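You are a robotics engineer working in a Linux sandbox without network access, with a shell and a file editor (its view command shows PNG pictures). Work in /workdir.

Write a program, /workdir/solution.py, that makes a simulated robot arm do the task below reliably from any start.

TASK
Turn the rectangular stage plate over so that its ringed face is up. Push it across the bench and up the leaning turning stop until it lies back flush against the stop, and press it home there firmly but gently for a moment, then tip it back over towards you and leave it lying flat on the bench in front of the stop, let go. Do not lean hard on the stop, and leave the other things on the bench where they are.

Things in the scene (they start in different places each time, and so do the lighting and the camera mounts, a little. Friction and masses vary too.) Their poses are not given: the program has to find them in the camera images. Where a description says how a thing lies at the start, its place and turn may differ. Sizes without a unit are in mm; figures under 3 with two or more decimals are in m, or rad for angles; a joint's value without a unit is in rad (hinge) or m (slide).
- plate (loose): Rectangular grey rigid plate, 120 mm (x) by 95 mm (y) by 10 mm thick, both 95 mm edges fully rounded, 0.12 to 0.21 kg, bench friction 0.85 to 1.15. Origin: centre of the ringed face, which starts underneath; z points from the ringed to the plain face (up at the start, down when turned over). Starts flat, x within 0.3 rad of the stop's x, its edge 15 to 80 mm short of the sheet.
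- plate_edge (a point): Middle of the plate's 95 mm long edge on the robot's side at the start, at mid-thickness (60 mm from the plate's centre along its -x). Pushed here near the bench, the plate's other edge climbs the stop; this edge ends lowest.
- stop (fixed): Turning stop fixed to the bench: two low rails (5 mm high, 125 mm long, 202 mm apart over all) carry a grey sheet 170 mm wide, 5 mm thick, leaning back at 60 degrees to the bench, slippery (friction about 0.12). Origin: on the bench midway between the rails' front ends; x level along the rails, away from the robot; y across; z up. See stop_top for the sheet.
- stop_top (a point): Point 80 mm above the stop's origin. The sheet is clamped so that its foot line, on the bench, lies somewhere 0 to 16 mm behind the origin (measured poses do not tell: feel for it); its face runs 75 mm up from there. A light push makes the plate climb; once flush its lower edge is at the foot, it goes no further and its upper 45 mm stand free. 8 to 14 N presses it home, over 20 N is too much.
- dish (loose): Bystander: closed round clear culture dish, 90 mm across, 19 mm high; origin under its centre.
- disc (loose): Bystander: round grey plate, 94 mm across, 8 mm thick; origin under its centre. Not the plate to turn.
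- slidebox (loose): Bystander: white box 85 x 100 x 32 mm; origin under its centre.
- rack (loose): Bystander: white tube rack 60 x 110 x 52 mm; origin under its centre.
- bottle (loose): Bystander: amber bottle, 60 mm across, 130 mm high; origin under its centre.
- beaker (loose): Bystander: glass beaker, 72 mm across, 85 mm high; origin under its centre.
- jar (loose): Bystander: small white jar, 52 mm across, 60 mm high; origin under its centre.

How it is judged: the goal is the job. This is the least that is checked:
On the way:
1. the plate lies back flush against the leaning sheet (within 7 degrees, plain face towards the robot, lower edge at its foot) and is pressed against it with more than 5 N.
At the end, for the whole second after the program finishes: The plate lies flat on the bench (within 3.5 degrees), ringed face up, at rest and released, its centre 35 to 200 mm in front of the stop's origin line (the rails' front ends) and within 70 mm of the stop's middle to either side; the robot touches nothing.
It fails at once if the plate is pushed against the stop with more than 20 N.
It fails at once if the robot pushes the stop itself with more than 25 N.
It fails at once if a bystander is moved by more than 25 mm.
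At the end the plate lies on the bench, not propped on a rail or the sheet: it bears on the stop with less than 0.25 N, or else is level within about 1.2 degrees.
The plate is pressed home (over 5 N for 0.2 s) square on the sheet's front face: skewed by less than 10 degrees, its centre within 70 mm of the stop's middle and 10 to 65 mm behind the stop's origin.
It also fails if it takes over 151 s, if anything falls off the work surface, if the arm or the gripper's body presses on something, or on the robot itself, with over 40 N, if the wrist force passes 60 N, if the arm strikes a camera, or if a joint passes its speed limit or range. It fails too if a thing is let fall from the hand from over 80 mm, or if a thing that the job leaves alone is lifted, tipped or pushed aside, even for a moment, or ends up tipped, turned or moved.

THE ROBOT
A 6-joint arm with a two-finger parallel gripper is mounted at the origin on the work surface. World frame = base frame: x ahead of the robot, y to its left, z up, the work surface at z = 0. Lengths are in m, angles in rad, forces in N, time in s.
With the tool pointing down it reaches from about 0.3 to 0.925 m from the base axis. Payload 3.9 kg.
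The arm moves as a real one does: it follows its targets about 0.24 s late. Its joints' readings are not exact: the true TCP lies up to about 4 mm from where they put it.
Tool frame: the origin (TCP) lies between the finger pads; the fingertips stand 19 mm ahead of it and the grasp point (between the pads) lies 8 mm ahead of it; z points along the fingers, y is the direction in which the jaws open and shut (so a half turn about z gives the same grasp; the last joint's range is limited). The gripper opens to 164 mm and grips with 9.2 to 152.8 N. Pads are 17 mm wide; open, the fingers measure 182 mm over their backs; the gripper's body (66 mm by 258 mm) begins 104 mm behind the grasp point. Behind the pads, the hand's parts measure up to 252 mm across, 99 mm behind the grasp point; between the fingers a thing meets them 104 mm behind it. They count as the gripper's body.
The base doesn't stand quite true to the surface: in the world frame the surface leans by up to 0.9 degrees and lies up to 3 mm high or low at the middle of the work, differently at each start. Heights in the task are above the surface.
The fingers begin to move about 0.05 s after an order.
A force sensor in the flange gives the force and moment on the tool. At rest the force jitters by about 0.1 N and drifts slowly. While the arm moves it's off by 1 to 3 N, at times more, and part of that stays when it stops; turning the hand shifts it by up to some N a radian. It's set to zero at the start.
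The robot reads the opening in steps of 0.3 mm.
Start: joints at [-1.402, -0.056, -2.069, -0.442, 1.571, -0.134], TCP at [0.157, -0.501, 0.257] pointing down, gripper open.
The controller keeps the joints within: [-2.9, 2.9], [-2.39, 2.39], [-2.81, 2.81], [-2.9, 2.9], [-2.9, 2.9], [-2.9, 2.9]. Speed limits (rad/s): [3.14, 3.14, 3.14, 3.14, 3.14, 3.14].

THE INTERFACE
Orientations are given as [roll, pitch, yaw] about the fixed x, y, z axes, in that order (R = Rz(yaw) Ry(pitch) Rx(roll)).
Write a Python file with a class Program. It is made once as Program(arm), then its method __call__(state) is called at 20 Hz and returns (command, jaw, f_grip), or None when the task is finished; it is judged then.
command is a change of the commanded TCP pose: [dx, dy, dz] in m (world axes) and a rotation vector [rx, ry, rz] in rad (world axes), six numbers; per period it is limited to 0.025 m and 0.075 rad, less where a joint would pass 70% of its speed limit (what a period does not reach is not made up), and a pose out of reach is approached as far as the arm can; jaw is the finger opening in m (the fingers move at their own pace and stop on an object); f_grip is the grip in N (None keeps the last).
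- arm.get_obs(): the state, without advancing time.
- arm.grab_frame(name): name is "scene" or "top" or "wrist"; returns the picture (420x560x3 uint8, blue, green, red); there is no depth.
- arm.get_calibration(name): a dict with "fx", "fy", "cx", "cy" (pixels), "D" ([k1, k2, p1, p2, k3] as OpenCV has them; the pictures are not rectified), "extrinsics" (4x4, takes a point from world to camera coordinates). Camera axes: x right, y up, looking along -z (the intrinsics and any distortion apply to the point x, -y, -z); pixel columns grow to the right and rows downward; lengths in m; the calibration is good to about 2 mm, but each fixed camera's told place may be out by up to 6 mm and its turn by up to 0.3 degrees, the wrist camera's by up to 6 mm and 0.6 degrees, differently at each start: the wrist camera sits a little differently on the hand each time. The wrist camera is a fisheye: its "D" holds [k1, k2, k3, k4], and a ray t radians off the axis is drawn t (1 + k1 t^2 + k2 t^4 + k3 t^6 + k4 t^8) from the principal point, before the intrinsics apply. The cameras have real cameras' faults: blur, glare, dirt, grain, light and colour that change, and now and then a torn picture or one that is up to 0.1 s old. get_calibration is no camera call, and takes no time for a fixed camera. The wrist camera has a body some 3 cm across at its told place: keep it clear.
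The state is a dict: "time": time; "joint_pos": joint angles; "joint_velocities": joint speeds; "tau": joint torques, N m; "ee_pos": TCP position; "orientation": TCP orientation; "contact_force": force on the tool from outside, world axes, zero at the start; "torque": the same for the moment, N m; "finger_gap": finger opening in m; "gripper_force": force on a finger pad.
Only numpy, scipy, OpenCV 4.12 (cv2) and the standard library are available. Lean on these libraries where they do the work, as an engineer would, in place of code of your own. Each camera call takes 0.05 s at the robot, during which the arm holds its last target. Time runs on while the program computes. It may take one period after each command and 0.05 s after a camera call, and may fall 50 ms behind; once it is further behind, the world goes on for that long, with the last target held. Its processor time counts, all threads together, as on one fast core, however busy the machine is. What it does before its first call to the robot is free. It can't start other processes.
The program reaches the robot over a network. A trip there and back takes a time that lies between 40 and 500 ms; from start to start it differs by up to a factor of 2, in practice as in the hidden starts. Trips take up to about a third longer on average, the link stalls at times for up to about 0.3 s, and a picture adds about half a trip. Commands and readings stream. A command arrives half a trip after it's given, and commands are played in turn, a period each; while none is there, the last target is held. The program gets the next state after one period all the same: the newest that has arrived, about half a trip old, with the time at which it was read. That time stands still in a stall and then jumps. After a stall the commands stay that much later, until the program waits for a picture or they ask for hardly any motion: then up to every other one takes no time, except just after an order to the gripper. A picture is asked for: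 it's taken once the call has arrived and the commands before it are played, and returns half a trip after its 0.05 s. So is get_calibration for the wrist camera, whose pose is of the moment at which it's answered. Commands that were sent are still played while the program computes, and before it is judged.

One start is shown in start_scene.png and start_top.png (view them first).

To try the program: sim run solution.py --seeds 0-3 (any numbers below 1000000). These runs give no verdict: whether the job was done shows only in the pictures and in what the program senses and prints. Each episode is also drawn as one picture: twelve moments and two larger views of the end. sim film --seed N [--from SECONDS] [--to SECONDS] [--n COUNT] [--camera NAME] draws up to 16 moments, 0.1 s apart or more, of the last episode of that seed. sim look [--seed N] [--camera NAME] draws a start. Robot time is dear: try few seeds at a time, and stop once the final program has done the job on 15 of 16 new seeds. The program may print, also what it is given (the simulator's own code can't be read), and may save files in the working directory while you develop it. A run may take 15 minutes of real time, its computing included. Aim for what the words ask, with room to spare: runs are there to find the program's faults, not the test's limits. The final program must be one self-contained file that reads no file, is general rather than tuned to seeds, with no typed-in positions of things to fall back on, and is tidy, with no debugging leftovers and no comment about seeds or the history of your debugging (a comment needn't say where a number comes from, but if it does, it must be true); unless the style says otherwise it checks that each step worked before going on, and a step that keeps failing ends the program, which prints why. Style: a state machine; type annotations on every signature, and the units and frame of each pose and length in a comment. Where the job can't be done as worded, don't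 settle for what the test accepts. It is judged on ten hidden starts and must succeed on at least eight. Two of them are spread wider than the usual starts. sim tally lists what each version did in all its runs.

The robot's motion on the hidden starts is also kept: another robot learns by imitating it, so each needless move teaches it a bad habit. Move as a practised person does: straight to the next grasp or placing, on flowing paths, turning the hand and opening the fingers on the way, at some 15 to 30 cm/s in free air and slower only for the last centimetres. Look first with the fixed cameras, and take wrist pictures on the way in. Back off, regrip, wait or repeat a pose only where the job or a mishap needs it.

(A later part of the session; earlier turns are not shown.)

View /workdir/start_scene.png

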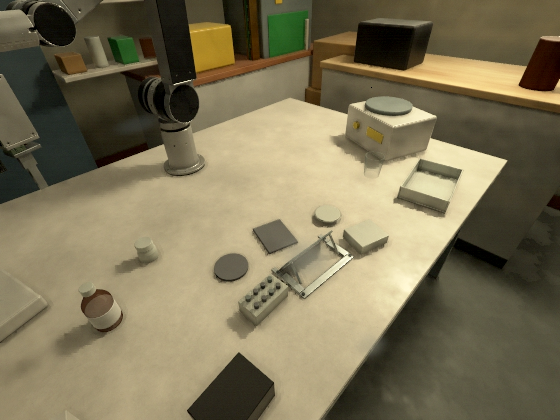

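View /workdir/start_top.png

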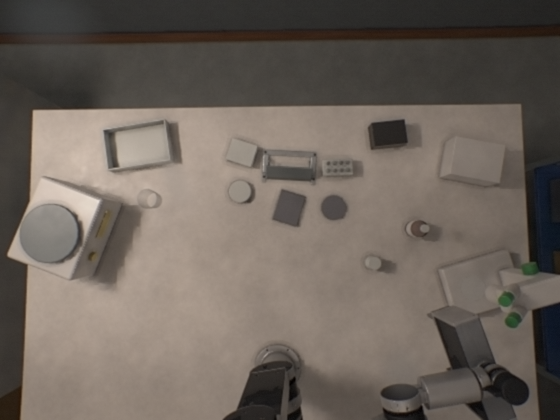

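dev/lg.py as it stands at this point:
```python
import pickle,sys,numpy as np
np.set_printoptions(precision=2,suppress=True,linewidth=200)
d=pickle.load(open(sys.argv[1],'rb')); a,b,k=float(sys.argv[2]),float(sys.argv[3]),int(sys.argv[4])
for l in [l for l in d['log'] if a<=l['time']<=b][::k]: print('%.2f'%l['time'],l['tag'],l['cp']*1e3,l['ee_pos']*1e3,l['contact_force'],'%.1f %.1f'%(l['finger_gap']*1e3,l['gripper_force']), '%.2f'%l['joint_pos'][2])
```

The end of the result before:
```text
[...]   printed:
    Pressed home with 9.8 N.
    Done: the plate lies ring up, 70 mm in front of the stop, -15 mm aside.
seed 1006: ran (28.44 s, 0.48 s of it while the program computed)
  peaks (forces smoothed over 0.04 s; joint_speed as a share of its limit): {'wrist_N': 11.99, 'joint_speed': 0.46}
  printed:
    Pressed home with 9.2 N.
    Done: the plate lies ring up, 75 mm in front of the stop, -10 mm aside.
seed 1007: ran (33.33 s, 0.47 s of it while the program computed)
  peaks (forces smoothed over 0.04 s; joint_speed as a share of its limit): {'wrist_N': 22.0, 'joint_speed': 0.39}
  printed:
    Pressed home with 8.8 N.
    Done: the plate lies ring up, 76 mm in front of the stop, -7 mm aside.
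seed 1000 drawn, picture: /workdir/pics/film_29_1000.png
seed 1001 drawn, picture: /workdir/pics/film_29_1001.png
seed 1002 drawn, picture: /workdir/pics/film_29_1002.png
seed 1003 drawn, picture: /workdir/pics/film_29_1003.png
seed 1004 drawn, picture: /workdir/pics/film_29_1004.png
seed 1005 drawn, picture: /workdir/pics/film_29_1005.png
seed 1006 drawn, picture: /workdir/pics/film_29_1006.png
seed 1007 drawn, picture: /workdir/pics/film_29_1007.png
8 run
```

```bash
cd /workdir; sim run solution.py --seeds 1008-1015 | grep -v drawn; sim tally | tail -4; sim film --seed 1007 --from 15 --to 33 --n 16; python3 - <<'E'
import cv2,numpy as np,glob
I=[cv2.imread(glob.glob('/workdir/pics/film_*_%d.png'%s)[0])[675:,:600][120:330,150:450] for s in range(1000,1016)]
cv2.imwrite('/workdir/dev/m.png',cv2.resize(np.vstack([np.hstack(I[i:i+4]) for i in range(0,16,4)]),None,fx=1.5,fy=1.5))
E
```

View /workdir/dev/m.png

View /workdir/pics/part_0_1007.png

```text
seed 1008: ran (30.23 s, 0.49 s of it while the program computed)
  peaks (forces smoothed over 0.04 s; joint_speed as a share of its limit): {'wrist_N': 17.1, 'joint_speed': 0.45}
  printed:
    Pressed home with 10.4 N.
    Done: the plate lies ring up, 82 mm in front of the stop, +10 mm aside.
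seed 1009: ran (30.53 s, 0.48 s of it while the program computed)
  peaks (forces smoothed over 0.04 s; joint_speed as a share of its limit): {'wrist_N': 13.26, 'joint_speed': 0.45}
  printed:
    Pressed home with 9.5 N.
    Done: the plate lies ring up, 82 mm in front of the stop, +14 mm aside.
seed 1010: ran (30.59 s, 0.49 s of it while the program computed)
  peaks (forces smoothed over 0.04 s; joint_speed as a share of its limit): {'wrist_N': 20.27, 'joint_speed': 0.45}
  printed:
    Pressed home with 10.5 N.
    Done: the plate lies ring up, 77 mm in front of the stop, +5 mm aside.
seed 1011: ran (31.57 s, 0.48 s of it while the program computed)
  peaks (forces smoothed over 0.04 s; joint_speed as a share of its limit): {'wrist_N': 15.82, 'joint_speed': 0.45}
  printed:
    Pressed home with 9.8 N.
    Done: the plate lies ring up, 89 mm in front of the stop, -10 mm aside.
seed 1012: ran (28.37 s, 0.47 s of it while the program computed)
  peaks (forces smoothed over 0.04 s; joint_speed as a share of its limit): {'wrist_N': 12.82, 'joint_speed': 0.46}
  printed:
    Pressed home with 10.3 N.
    Done: the plate lies ring up, 81 mm in front of the stop, -6 mm aside.
seed 1013: ran (29.75 s, 0.46 s of it while the program computed)
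  peaks (forces smoothed over 0.04 s; joint_speed as a share of its limit): {'wrist_N': 15.21, 'joint_speed': 0.46}
  printed:
    Pressed home with 10.1 N.
    Done: the plate lies ring up, 76 mm in front of the stop, -10 mm aside.
seed 1014: ran (30.84 s, 0.47 s of it while the program computed)
  peaks (forces smoothed over 0.04 s; joint_speed as a share of its limit): {'wrist_N': 11.36, 'joint_speed': 0.45}
  printed:
    Pressed home with 10.4 N.
    Done: the plate lies ring up, 85 mm in front of the stop, +12 mm aside.
seed 1015: ran (28.6 s, 0.46 s of it while the program computed)
  peaks (forces smoothed over 0.04 s; joint_speed as a share of its limit): {'wrist_N': 11.98, 'joint_speed': 0.45}
  printed:
    Pressed home with 8.9 N.
    Done: the plate lies ring up, 90 mm in front of the stop, -8 mm aside.
8 run
version 6, dev/run.py: 6 runs, on seeds 7-8,11,21,27-28; peak wrist force 19 N, highest fall 0 mm, largest shift of a thing to be left alone 0 mm
version 7, dev/run.py: 4 runs, on seeds 17,31,34,44; peak wrist force 23 N, highest fall 0 mm, largest shift of a thing to be left alone 0 mm
version 8, dev/miss.py: 1 runs, on seeds 9; peak wrist force 14 N, highest fall 0 mm, largest shift of a thing to be left alone 0 mm
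version 9, solution.py as it stands: 16 runs, on seeds 1000-1015; peak wrist force 22 N, highest fall 0 mm, largest shift of a thing to be left alone 0 mm
picture: /workdir/pics/part_1_1007.png
```

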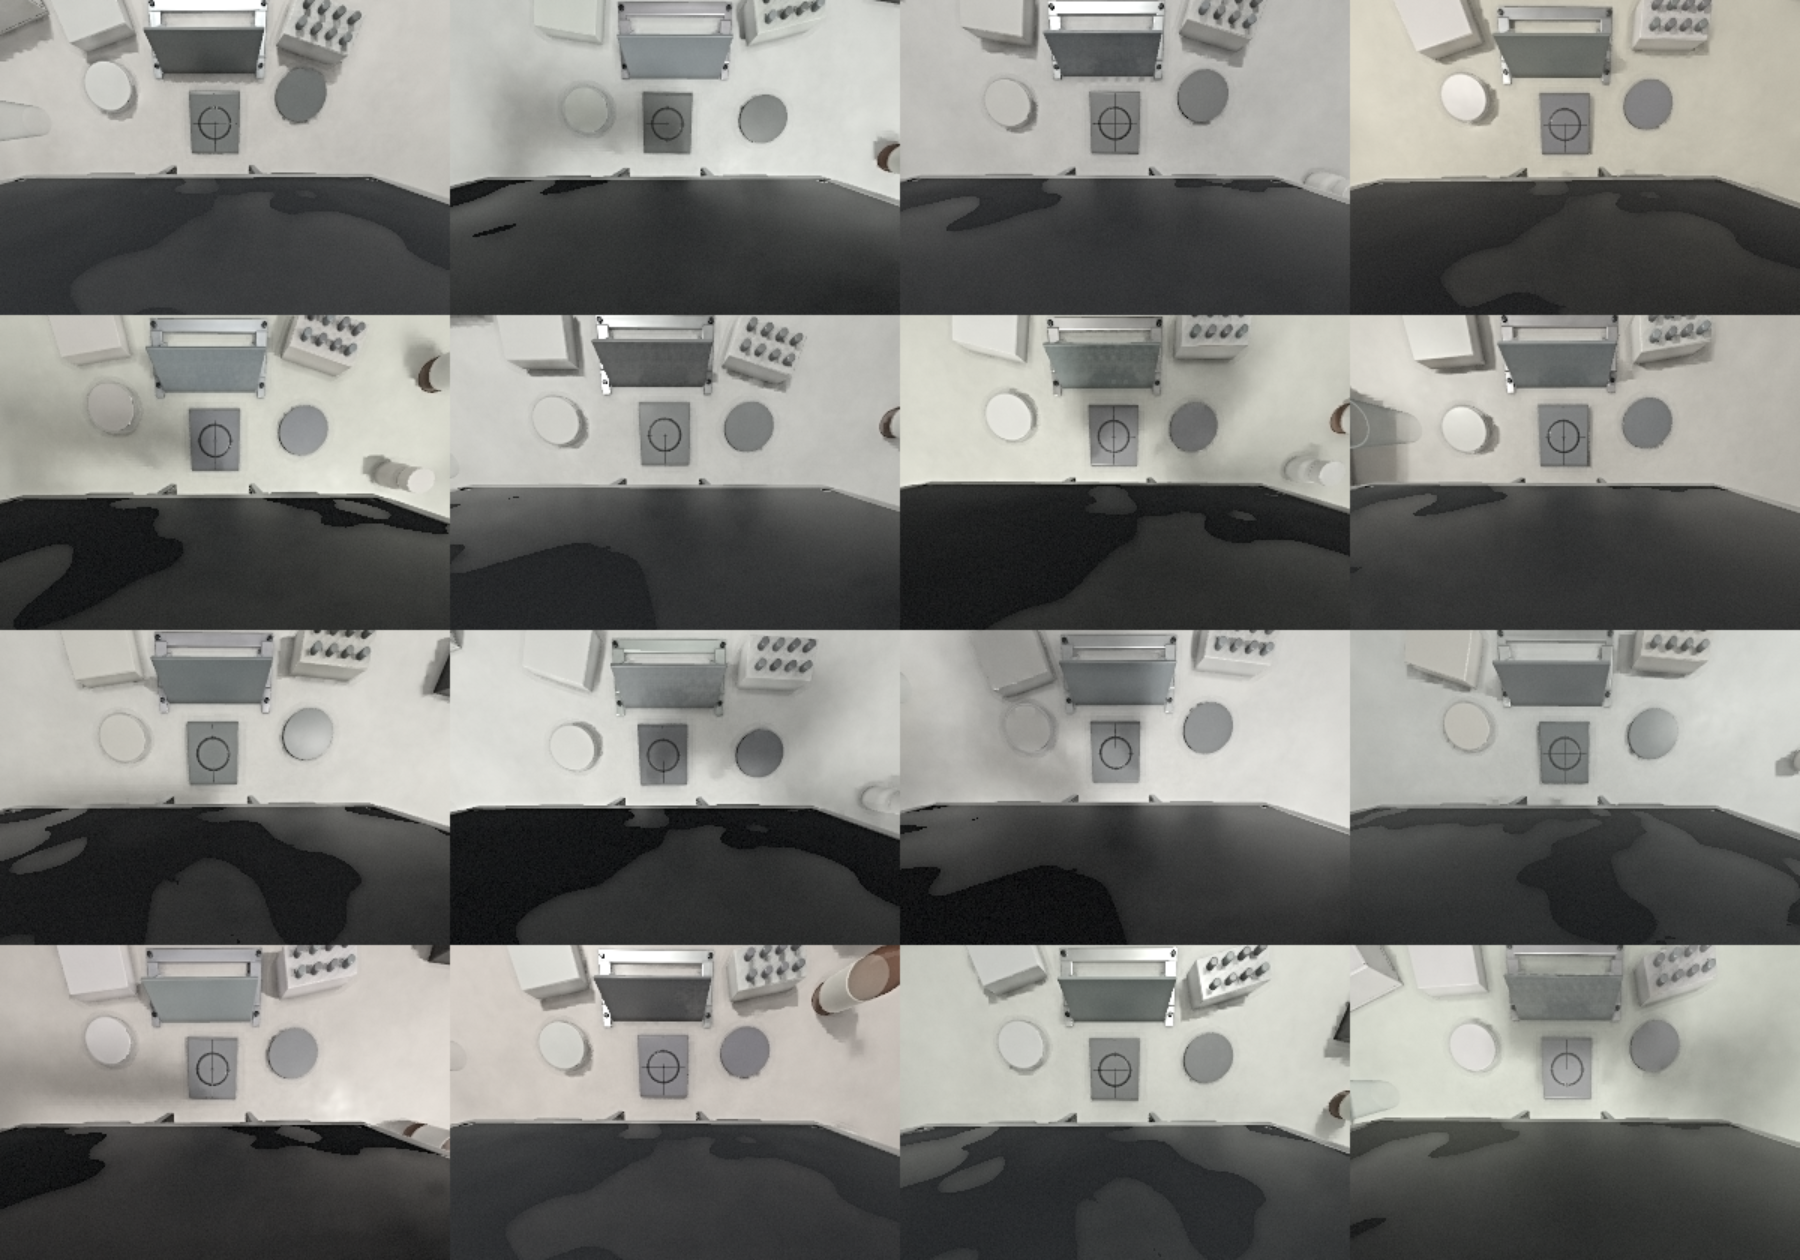

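```text
The path /workdir/pics/part_0_1007.png does not exist. Please provide a valid path.
```

```bash
cd /workdir; mv dev/runs/* dev/old/; sim run dev/run.py --seeds 1007,1010 | grep -e seed -e peaks -e seat -e bench -e wrist; python3 - <<'E'
import pickle,glob,numpy as np
np.set_printoptions(precision=1,suppress=True)
for f in sorted(glob.glob('/workdir/dev/runs/*.pkl'))+sorted(glob.glob('/workdir/dev/old/*.pkl'))[-5:]:
    L=pickle.load(open(f,'rb'))['log']; o={}; t0={}
    for l in L:
        t0.setdefault(l['tag'],l['time']); k=l['tag']
        if k=='PUSH' and l['time']<t0[k]+1.1: k='touch'
        o[k]=max(o.get(k,0),2*l['gripper_force'])
    print(f[-9:],{k:round(v,1) for k,v in o.items() if k in('touch','PUSH','SEAT','PRESS','TIP','LEAVE')})
E
```

View /workdir/pics/part_1_1007.png

```text
seed 1007: ran (33.27 s, 0.47 s of it while the program computed)
  peaks (forces smoothed over 0.04 s; joint_speed as a share of its limit): {'wrist_N': 21.92, 'joint_speed': 0.39}
    6.7 wrist [array([ 4.6, -1.8, -2.1]), array([54., 42., 75., 50.], dtype=float32), 0.83, 0.51, 9.8, np.float64(-0.04)] (array([0.4383, 0.1999, 0.    ]), -0.257) (array([0.5336, 0.1891, 0.    ]), -0.201) 0.004
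    15.8 bench -0.0033566912160950275
    21.1 seat [-0.0012 -0.0054  0.    ]
seed 1010: ran (30.46 s, 0.45 s of it while the program computed)
  peaks (forces smoothed over 0.04 s; joint_speed as a share of its limit): {'wrist_N': 18.46, 'joint_speed': 0.45}
    6.6 wrist [array([0.6, 2.6, 2.1]), array([54., 62., 83., 85.], dtype=float32), 0.83, 0.3, 12.5, np.float64(-0.01)] (array([0.5191, 0.0819, 0.    ]), 0.074) (array([0.6202, 0.1152, 0.    ]), 0.276) 0.004
    13.1 bench 0.0026398811208605284
    19.2 seat [-0.0013  0.0077 -0.    ]
seed 1007 drawn, picture: /workdir/pics/film_39_1007.png
seed 1010 drawn, picture: /workdir/pics/film_39_1010.png
58656.pkl {'touch': 20.4, 'PUSH': 9.6, 'SEAT': 2.0, 'PRESS': 9.7, 'TIP': 43.0, 'LEAVE': 18.4}
59677.pkl {'touch': 16.8, 'PUSH': 2.4, 'SEAT': 1.6, 'PRESS': 10.2, 'TIP': 43.5, 'LEAVE': 18.4}
42222.pkl {'touch': 14.5, 'PUSH': 2.3, 'SEAT': 1.8, 'PRESS': 10.3, 'TIP': 40.1, 'LEAVE': 18.4}
42261.pkl {'touch': 18.3, 'PUSH': 8.9, 'SEAT': 1.9, 'PRESS': 10.4, 'TIP': 40.0, 'LEAVE': 36.7}
42590.pkl {'touch': 12.7, 'PUSH': 4.3, 'SEAT': 1.5, 'PRESS': 8.9, 'TIP': 40.0, 'LEAVE': 18.4}
42755.pkl {'touch': 12.2, 'PUSH': 3.0, 'SEAT': 1.7, 'PRESS': 10.5, 'TIP': 40.1, 'LEAVE': 18.4}
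23948.pkl {'touch': 12.3, 'PUSH': 4.3, 'SEAT': 1.9, 'PRESS': 10.0, 'LEAVE': 18.4, 'TIP': 40.0}
```

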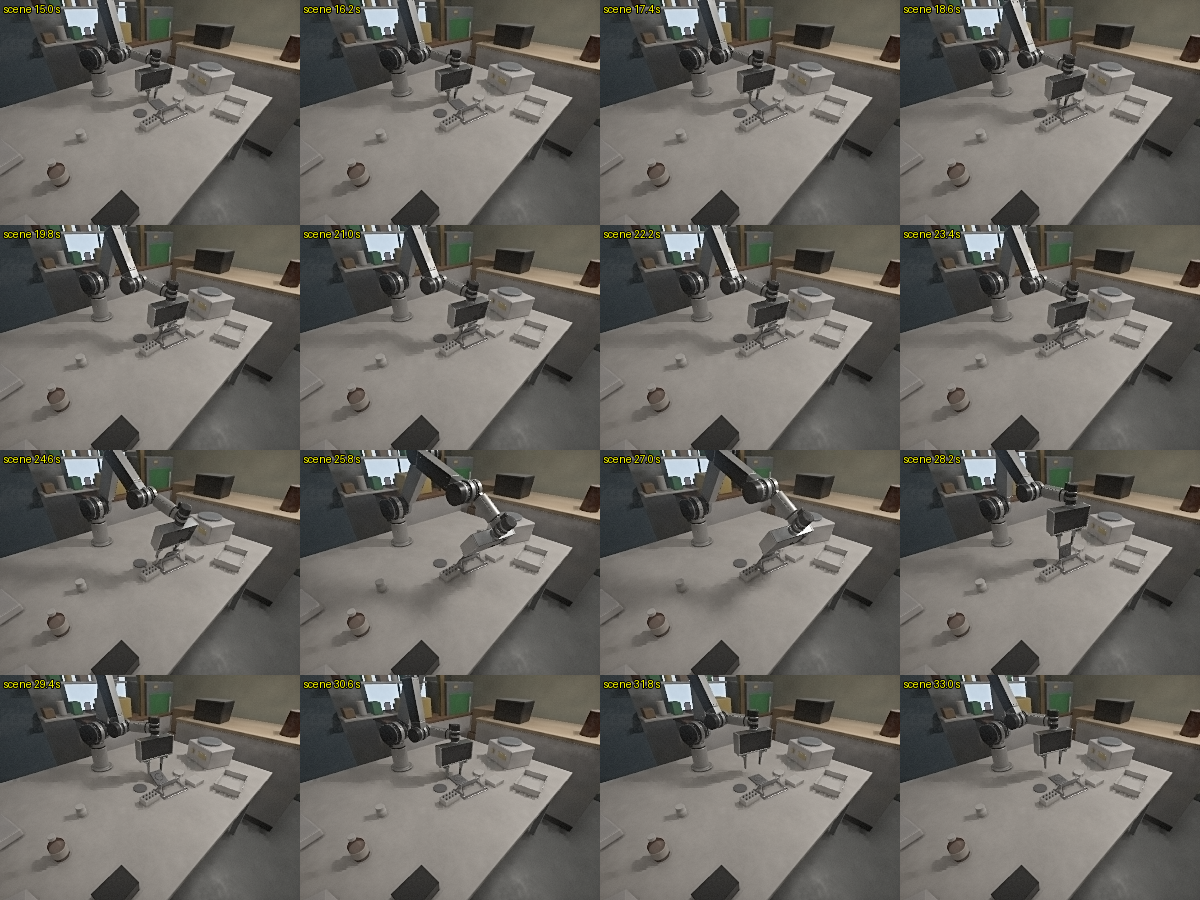

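```bash
cd /workdir; python3 dev/lg.py dev/runs/*58656.pkl 16.7 19.2 1 | cut -c1-120; python3 -c "
import ast;t=ast.parse(open('solution.py').read())
print([f.name for f in ast.walk(t) if isinstance(f,ast.FunctionDef) and (f.returns is None or any(a.annotation is None and a.arg!='self' for a in f.args.args))])"; sed -n 298,412p solution.py
```

```text
16.73 PUSH [385.55 214.13  19.29] [359.87 219.48  18.45] [ 3.65 -2.21  0.03] 55.0 0.0 -2.56
16.78 PUSH [389.27 213.37  19.32] [360.8  219.37  18.68] [ 3.33 -2.08 -0.23] 55.0 0.0 -2.56
16.83 PUSH [393.19 212.57  19.36] [361.99 219.23  18.98] [ 3.53 -1.96 -0.25] 55.0 0.0 -2.56
16.88 PUSH [397.31 211.73  19.4 ] [363.42 219.06  19.29] [ 3.62 -1.95 -0.22] 55.0 0.0 -2.55
16.93 PUSH [401.61 210.86  19.43] [364.96 218.8   19.41] [ 3.71 -2.01 -0.12] 55.0 0.0 -2.55
16.98 PUSH [406.08 209.95  19.48] [366.65 218.47  19.43] [ 3.85 -1.81 -0.36] 55.0 0.0 -2.55
17.02 PUSH [410.68 209.01  19.52] [368.23 218.08  19.4 ] [ 3.52 -2.23  0.24] 55.0 0.0 -2.54
17.02 PUSH [415.41 208.05  19.56] [368.23 218.08  19.4 ] [ 3.52 -2.23  0.24] 55.0 0.0 -2.54
17.02 PUSH [420.23 207.06  19.61] [368.23 218.08  19.4 ] [ 3.52 -2.23  0.24] 55.0 0.0 -2.54
17.17 PUSH [425.14 206.06  19.65] [374.57 216.54  19.15] [-0.42 -3.26  3.22] 55.0 1.7 -2.53
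17.23 PUSH [430.11 205.05  19.7 ] [377.79 215.8   19.09] [-0.13 -3.16  3.96] 55.0 1.9 -2.52
17.28 PUSH [435.1  204.04  19.74] [381.52 215.09  19.14] [ 2.31 -1.77  0.5 ] 55.0 0.6 -2.51
17.33 PUSH [440.12 203.01  19.79] [384.75 214.45  19.24] [ 3.45 -1.8  -0.46] 55.0 0.4 -2.51
17.38 PUSH [445.11 202.    19.83] [387.28 213.91  19.28] [ 3.24 -1.94 -0.63] 55.0 0.4 -2.50
17.43 PUSH [450.08 200.98  19.88] [388.93 213.56  19.27] [ 2.17 -1.93  0.17] 55.0 0.7 -2.50
17.48 PUSH [454.99 199.98  19.93] [391.3  213.11  19.24] [ 0.76 -1.36  2.27] 55.0 1.6 -2.49
17.53 PUSH [459.81 199.    19.97] [393.84 212.68  19.25] [ 0.09 -1.31  3.33] 55.0 1.9 -2.48
17.58 PUSH [464.54 198.04  20.01] [396.95 212.08  19.29] [ 0.23 -1.55  2.63] 55.0 1.7 -2.48
17.63 PUSH [469.14 197.1   20.06] [400.55 211.32  19.34] [ 0.69 -1.15  2.03] 55.0 1.6 -2.47
17.68 PUSH [473.61 196.19  20.1 ] [404.49 210.5   19.39] [ 0.53 -1.71  2.95] 55.0 1.6 -2.46
17.73 PUSH [477.91 195.31  20.14] [408.67 209.66  19.43] [ 0.27 -1.35  2.74] 55.0 1.7 -2.45
17.78 PUSH [482.03 194.48  20.17] [412.78 208.81  19.33] [-5.44  0.05  4.43] 55.0 4.8 -2.44
17.83 PUSH [485.95 193.68  20.21] [416.63 208.    19.06] [-5.61  0.06  5.3 ] 55.0 4.5 -2.43
17.88 PUSH [489.67 192.92  20.24] [421.34 206.99  19.05] [-0.29 -0.88 -0.1 ] 55.0 1.9 -2.42
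17.93 PUSH [493.16 192.21  20.28] [425.6  205.98  19.16] [ 0.22 -1.07 -0.25] 55.0 1.5 -2.41
17.98 PUSH [496.41 191.54  20.31] [430.73 204.91  19.31] [ 0.38 -1.5  -0.23] 55.0 1.3 -2.40
18.03 PUSH [499.42 190.93  20.33] [436.67 203.73  19.48] [ 0.98 -1.53 -0.59] 55.0 1.0 -2.38
18.07 PUSH [502.17 190.37  20.36] [440.87 202.88  19.57] [ 1.81 -1.38 -0.5 ] 55.0 0.9 -2.37
18.13 PUSH [504.67 189.86  20.38] [446.68 201.7   19.69] [ 1.66 -1.89 -1.2 ] 55.0 0.8 -2.36
18.18 PUSH [506.9  189.41  20.4 ] [451.56 200.71  19.76] [ 1.2  -1.83 -0.8 ] 55.0 0.8 -2.35
18.23 PUSH [508.88 189.    20.42] [455.58 199.91  19.82] [ 1.13 -2.28 -0.89] 55.0 0.7 -2.34
18.27 PUSH [510.6  188.65  20.44] [460.31 198.95  19.87] [ 1.57 -1.44 -1.03] 55.0 0.7 -2.33
18.33 PUSH [512.06 188.36  20.45] [465.7  197.86  19.94] [ 2.42 -1.68 -0.36] 55.0 0.5 -2.31
18.38 PUSH [513.28 188.11  20.46] [469.46 197.15  20.01] [ 2.91 -1.5  -0.97] 55.0 0.7 -2.30
18.43 PUSH [514.27 187.91  20.47] [473.89 196.24  20.09] [ 2.47 -2.19 -0.92] 55.0 0.5 -2.29
18.48 PUSH [515.04 187.75  20.48] [478.76 195.23  20.13] [ 2.34 -1.62 -0.8 ] 55.0 0.5 -2.28
18.53 PUSH [515.61 187.63  20.48] [482.7  194.43  20.15] [ 2.72 -1.26 -0.36] 55.0 0.5 -2.27
18.57 PUSH [516.01 187.55  20.49] [485.21 193.9   20.15] [ 1.85 -1.72 -0.42] 55.0 0.5 -2.26
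18.62 PUSH [516.26 187.5   20.49] [489.42 193.03  20.17] [ 1.23 -1.74 -0.56] 55.0 0.6 -2.25
18.67 PUSH [516.4  187.47  20.49] [492.24 192.46  20.19] [ 1.84 -2.01 -0.07] 55.0 0.5 -2.25
18.72 PUSH [516.45 187.46  20.49] [495.44 191.81  20.22] [ 2.18 -1.74 -0.12] 55.0 0.5 -2.24
18.78 PUSH [516.45 187.46  20.49] [499.32 191.    20.24] [ 2.41 -1.7  -0.36] 55.0 0.6 -2.23
18.83 SEAT [516.53 187.45  20.49] [501.95 190.45  20.26] [ 2.11 -1.99 -0.54] 55.0 0.6 -2.22
18.88 SEAT [516.61 187.43  20.49] [504.34 189.97  20.28] [ 2.31 -1.71 -1.11] 55.0 0.6 -2.22
18.93 SEAT [516.69 187.41  20.49] [506.47 189.52  20.3 ] [ 2.65 -1.73 -0.47] 55.0 0.6 -2.21
18.98 SEAT [516.77 187.4   20.49] [508.36 189.14  20.32] [ 2.5 -1.5 -1. ] 55.0 0.6 -2.21
19.03 SEAT [516.85 187.38  20.49] [510.01 188.79  20.34] [ 1.85 -1.83 -0.32] 55.0 0.6 -2.20
19.07 SEAT [516.93 187.36  20.49] [511.2  188.55  20.35] [ 1.87 -1.79 -0.72] 55.0 0.6 -2.20
19.12 SEAT [517.01 187.35  20.49] [512.41 188.3   20.37] [ 2.55 -2.01 -0.95] 55.0 0.6 -2.19
19.18 SEAT [517.09 187.33  20.49] [513.56 188.07  20.38] [ 2.58 -1.92 -0.93] 55.0 0.6 -2.19
[]
        return bool(darkness < 0.9)


# --------------------------------------------------------------------------------------- motion

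@dataclass(frozen=True)
class Pose:
    """A pose of the tool: TCP position (m, world) and rotation (tool to world)."""
    position: Array
    rotation: Rotation

    @staticmethod
    def placing(tool_point: Array, frame: Frame, place: Any, lean: float) -> Pose:
        """The pose that puts a point of the tool (m, tool frame) at a place (m, in `frame`), fingers
        down, jaws along the frame's y and the wrist leaning towards its +x by `lean` (rad)."""
        rotation = Rotation.from_euler("xyz", [np.pi, lean, frame.yaw])
        return Pose(frame.to_world(place) - rotation.apply(tool_point), rotation)

    def point(self, tool_point: Array) -> Array:
        """Where points of the tool (m, tool frame) are in the world."""
        return self.position + tool_point @ self.rotation.as_matrix().T

    def shifted(self, offset: Array) -> Pose:
        """This pose moved by an offset (m, world)."""
        return Pose(self.position + offset, self.rotation)

    def matrix(self) -> Array:
        """The 4x4 transform from the tool frame to the world."""
        return np.block([[self.rotation.as_matrix(), self.position[:, None]], [np.zeros(3), 1.0]])


def progress(duration: float) -> Array:
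    """The share of a move done after each period: from rest to rest with least jerk."""
    t = np.linspace(0, 1, int(np.ceil(duration / PERIOD)) + 1)[1:]
    return t ** 3 * (10 - 15 * t + 6 * t * t)


def sweep(start: Pose, via: list[Array], goal: Pose, speed: float = 0.17, rate: float = 0.33) -> list[Pose]:
    """A pose per period along a Bezier curve with inner control points `via` (m, world), at a mean
    speed (m/s), the hand turning on the way at a mean rate of at most `rate` (rad/s)."""
    knots = np.linspace(0, 1, 200)
    curve = BPoly(np.array([start.position, *via, goal.position])[:, None], [0, 1])
    covered = np.r_[0, np.cumsum(np.linalg.norm(np.diff(curve(knots), axis=0), axis=1))]
    angle = (goal.rotation * start.rotation.inv()).magnitude()
    shares = progress(max(covered[-1] / speed, angle / rate, 0.6))
    turning = Slerp([0, 1], Rotation.concatenate([start.rotation, goal.rotation]))
    return [Pose(position, rotation) for position, rotation
            in zip(curve(np.interp(shares * covered[-1], covered, knots)), turning(shares.clip(0, 1)))]


# -------------------------------------------------------------------------------- state machine

class State(Enum):
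    SURVEY = auto()  # find plate and stop with the top camera
    APPROACH = auto()  # bring the fingers behind the plate and measure with the wrist camera
    LAND = auto()  # feel for the bench
    PUSH = auto()  # push the plate across the bench and up the sheet
    SEAT = auto()  # feel for the foot
    PRESS = auto()  # press the plate home
    GRIP = auto()  # pinch its free top end
    TIP = auto()  # swing it over and lay it down
    LEAVE = auto()  # let go, rise and check the result
    DONE = auto()


class StepFailed(Exception):
    """A step's check failed. `resume` is the state to try again from; None ends the program."""

    def __init__(self, reason: str, resume: Optional[State]) -> None:
        super().__init__(reason)
        self.resume = resume


Motion = Generator[Pose, None, Any]  # yields a target pose per period
Step = Generator[Pose, None, State]  # a state's motion; returns the next state


class Program:
    """Runs the state machine, one target pose per call."""

    def __init__(self, arm: Any) -> None:
        self.arm = arm
        self.machine = self.run()
        self.readings: deque[dict[str, Any]] = deque(maxlen=40)
        self.jaw = 0.164  # m
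        self.grip = FIRM_GRIP  # N
        self.target: Pose  # as last commanded
        self.delay: float  # s from a command until the readings show its effect
        self.wrist_lens: dict[str, Any]  # the wrist camera's calibration
        self.wrist_mount: Array  # 4x4, tool frame to wrist camera
        self.plate: Frame  # as last seen lying flat
        self.stop: Frame
        self.foot_setback: float  # m, of the foot behind the stop's origin in the top camera's view
        self.foot: Optional[Frame] = None
        self.foot_doubt: float  # m, how much nearer than seen the foot may be
        self.eye: Array  # m, world: where the foot was seen from
        self.bench: float  # m, world height of the bench as felt
        self.free_force: Array  # N, world: the force reading just before the last contact
        self.hinge: Frame
        self.laid_down = False  # whether the pads held the plate all the way down

    def __call__(self, state: dict[str, Any]) -> Optional[tuple[Array, float, float]]:
        self.readings.append(state)
        pose = next(self.machine, None)
        if pose is None:
            return None
        command = np.r_[pose.position - self.target.position,
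                        (pose.rotation * self.target.rotation.inv()).as_rotvec()]
        self.target = pose
        return command, self.jaw, self.grip

    def run(self) -> Motion:
        """Go from state to state until the job is done or a step keeps failing."""
        steps = {State.SURVEY: self.survey, State.APPROACH: self.approach, State.LAND: self.land,
                 State.PUSH: self.push, State.SEAT: self.seat, State.PRESS: self.press,
```

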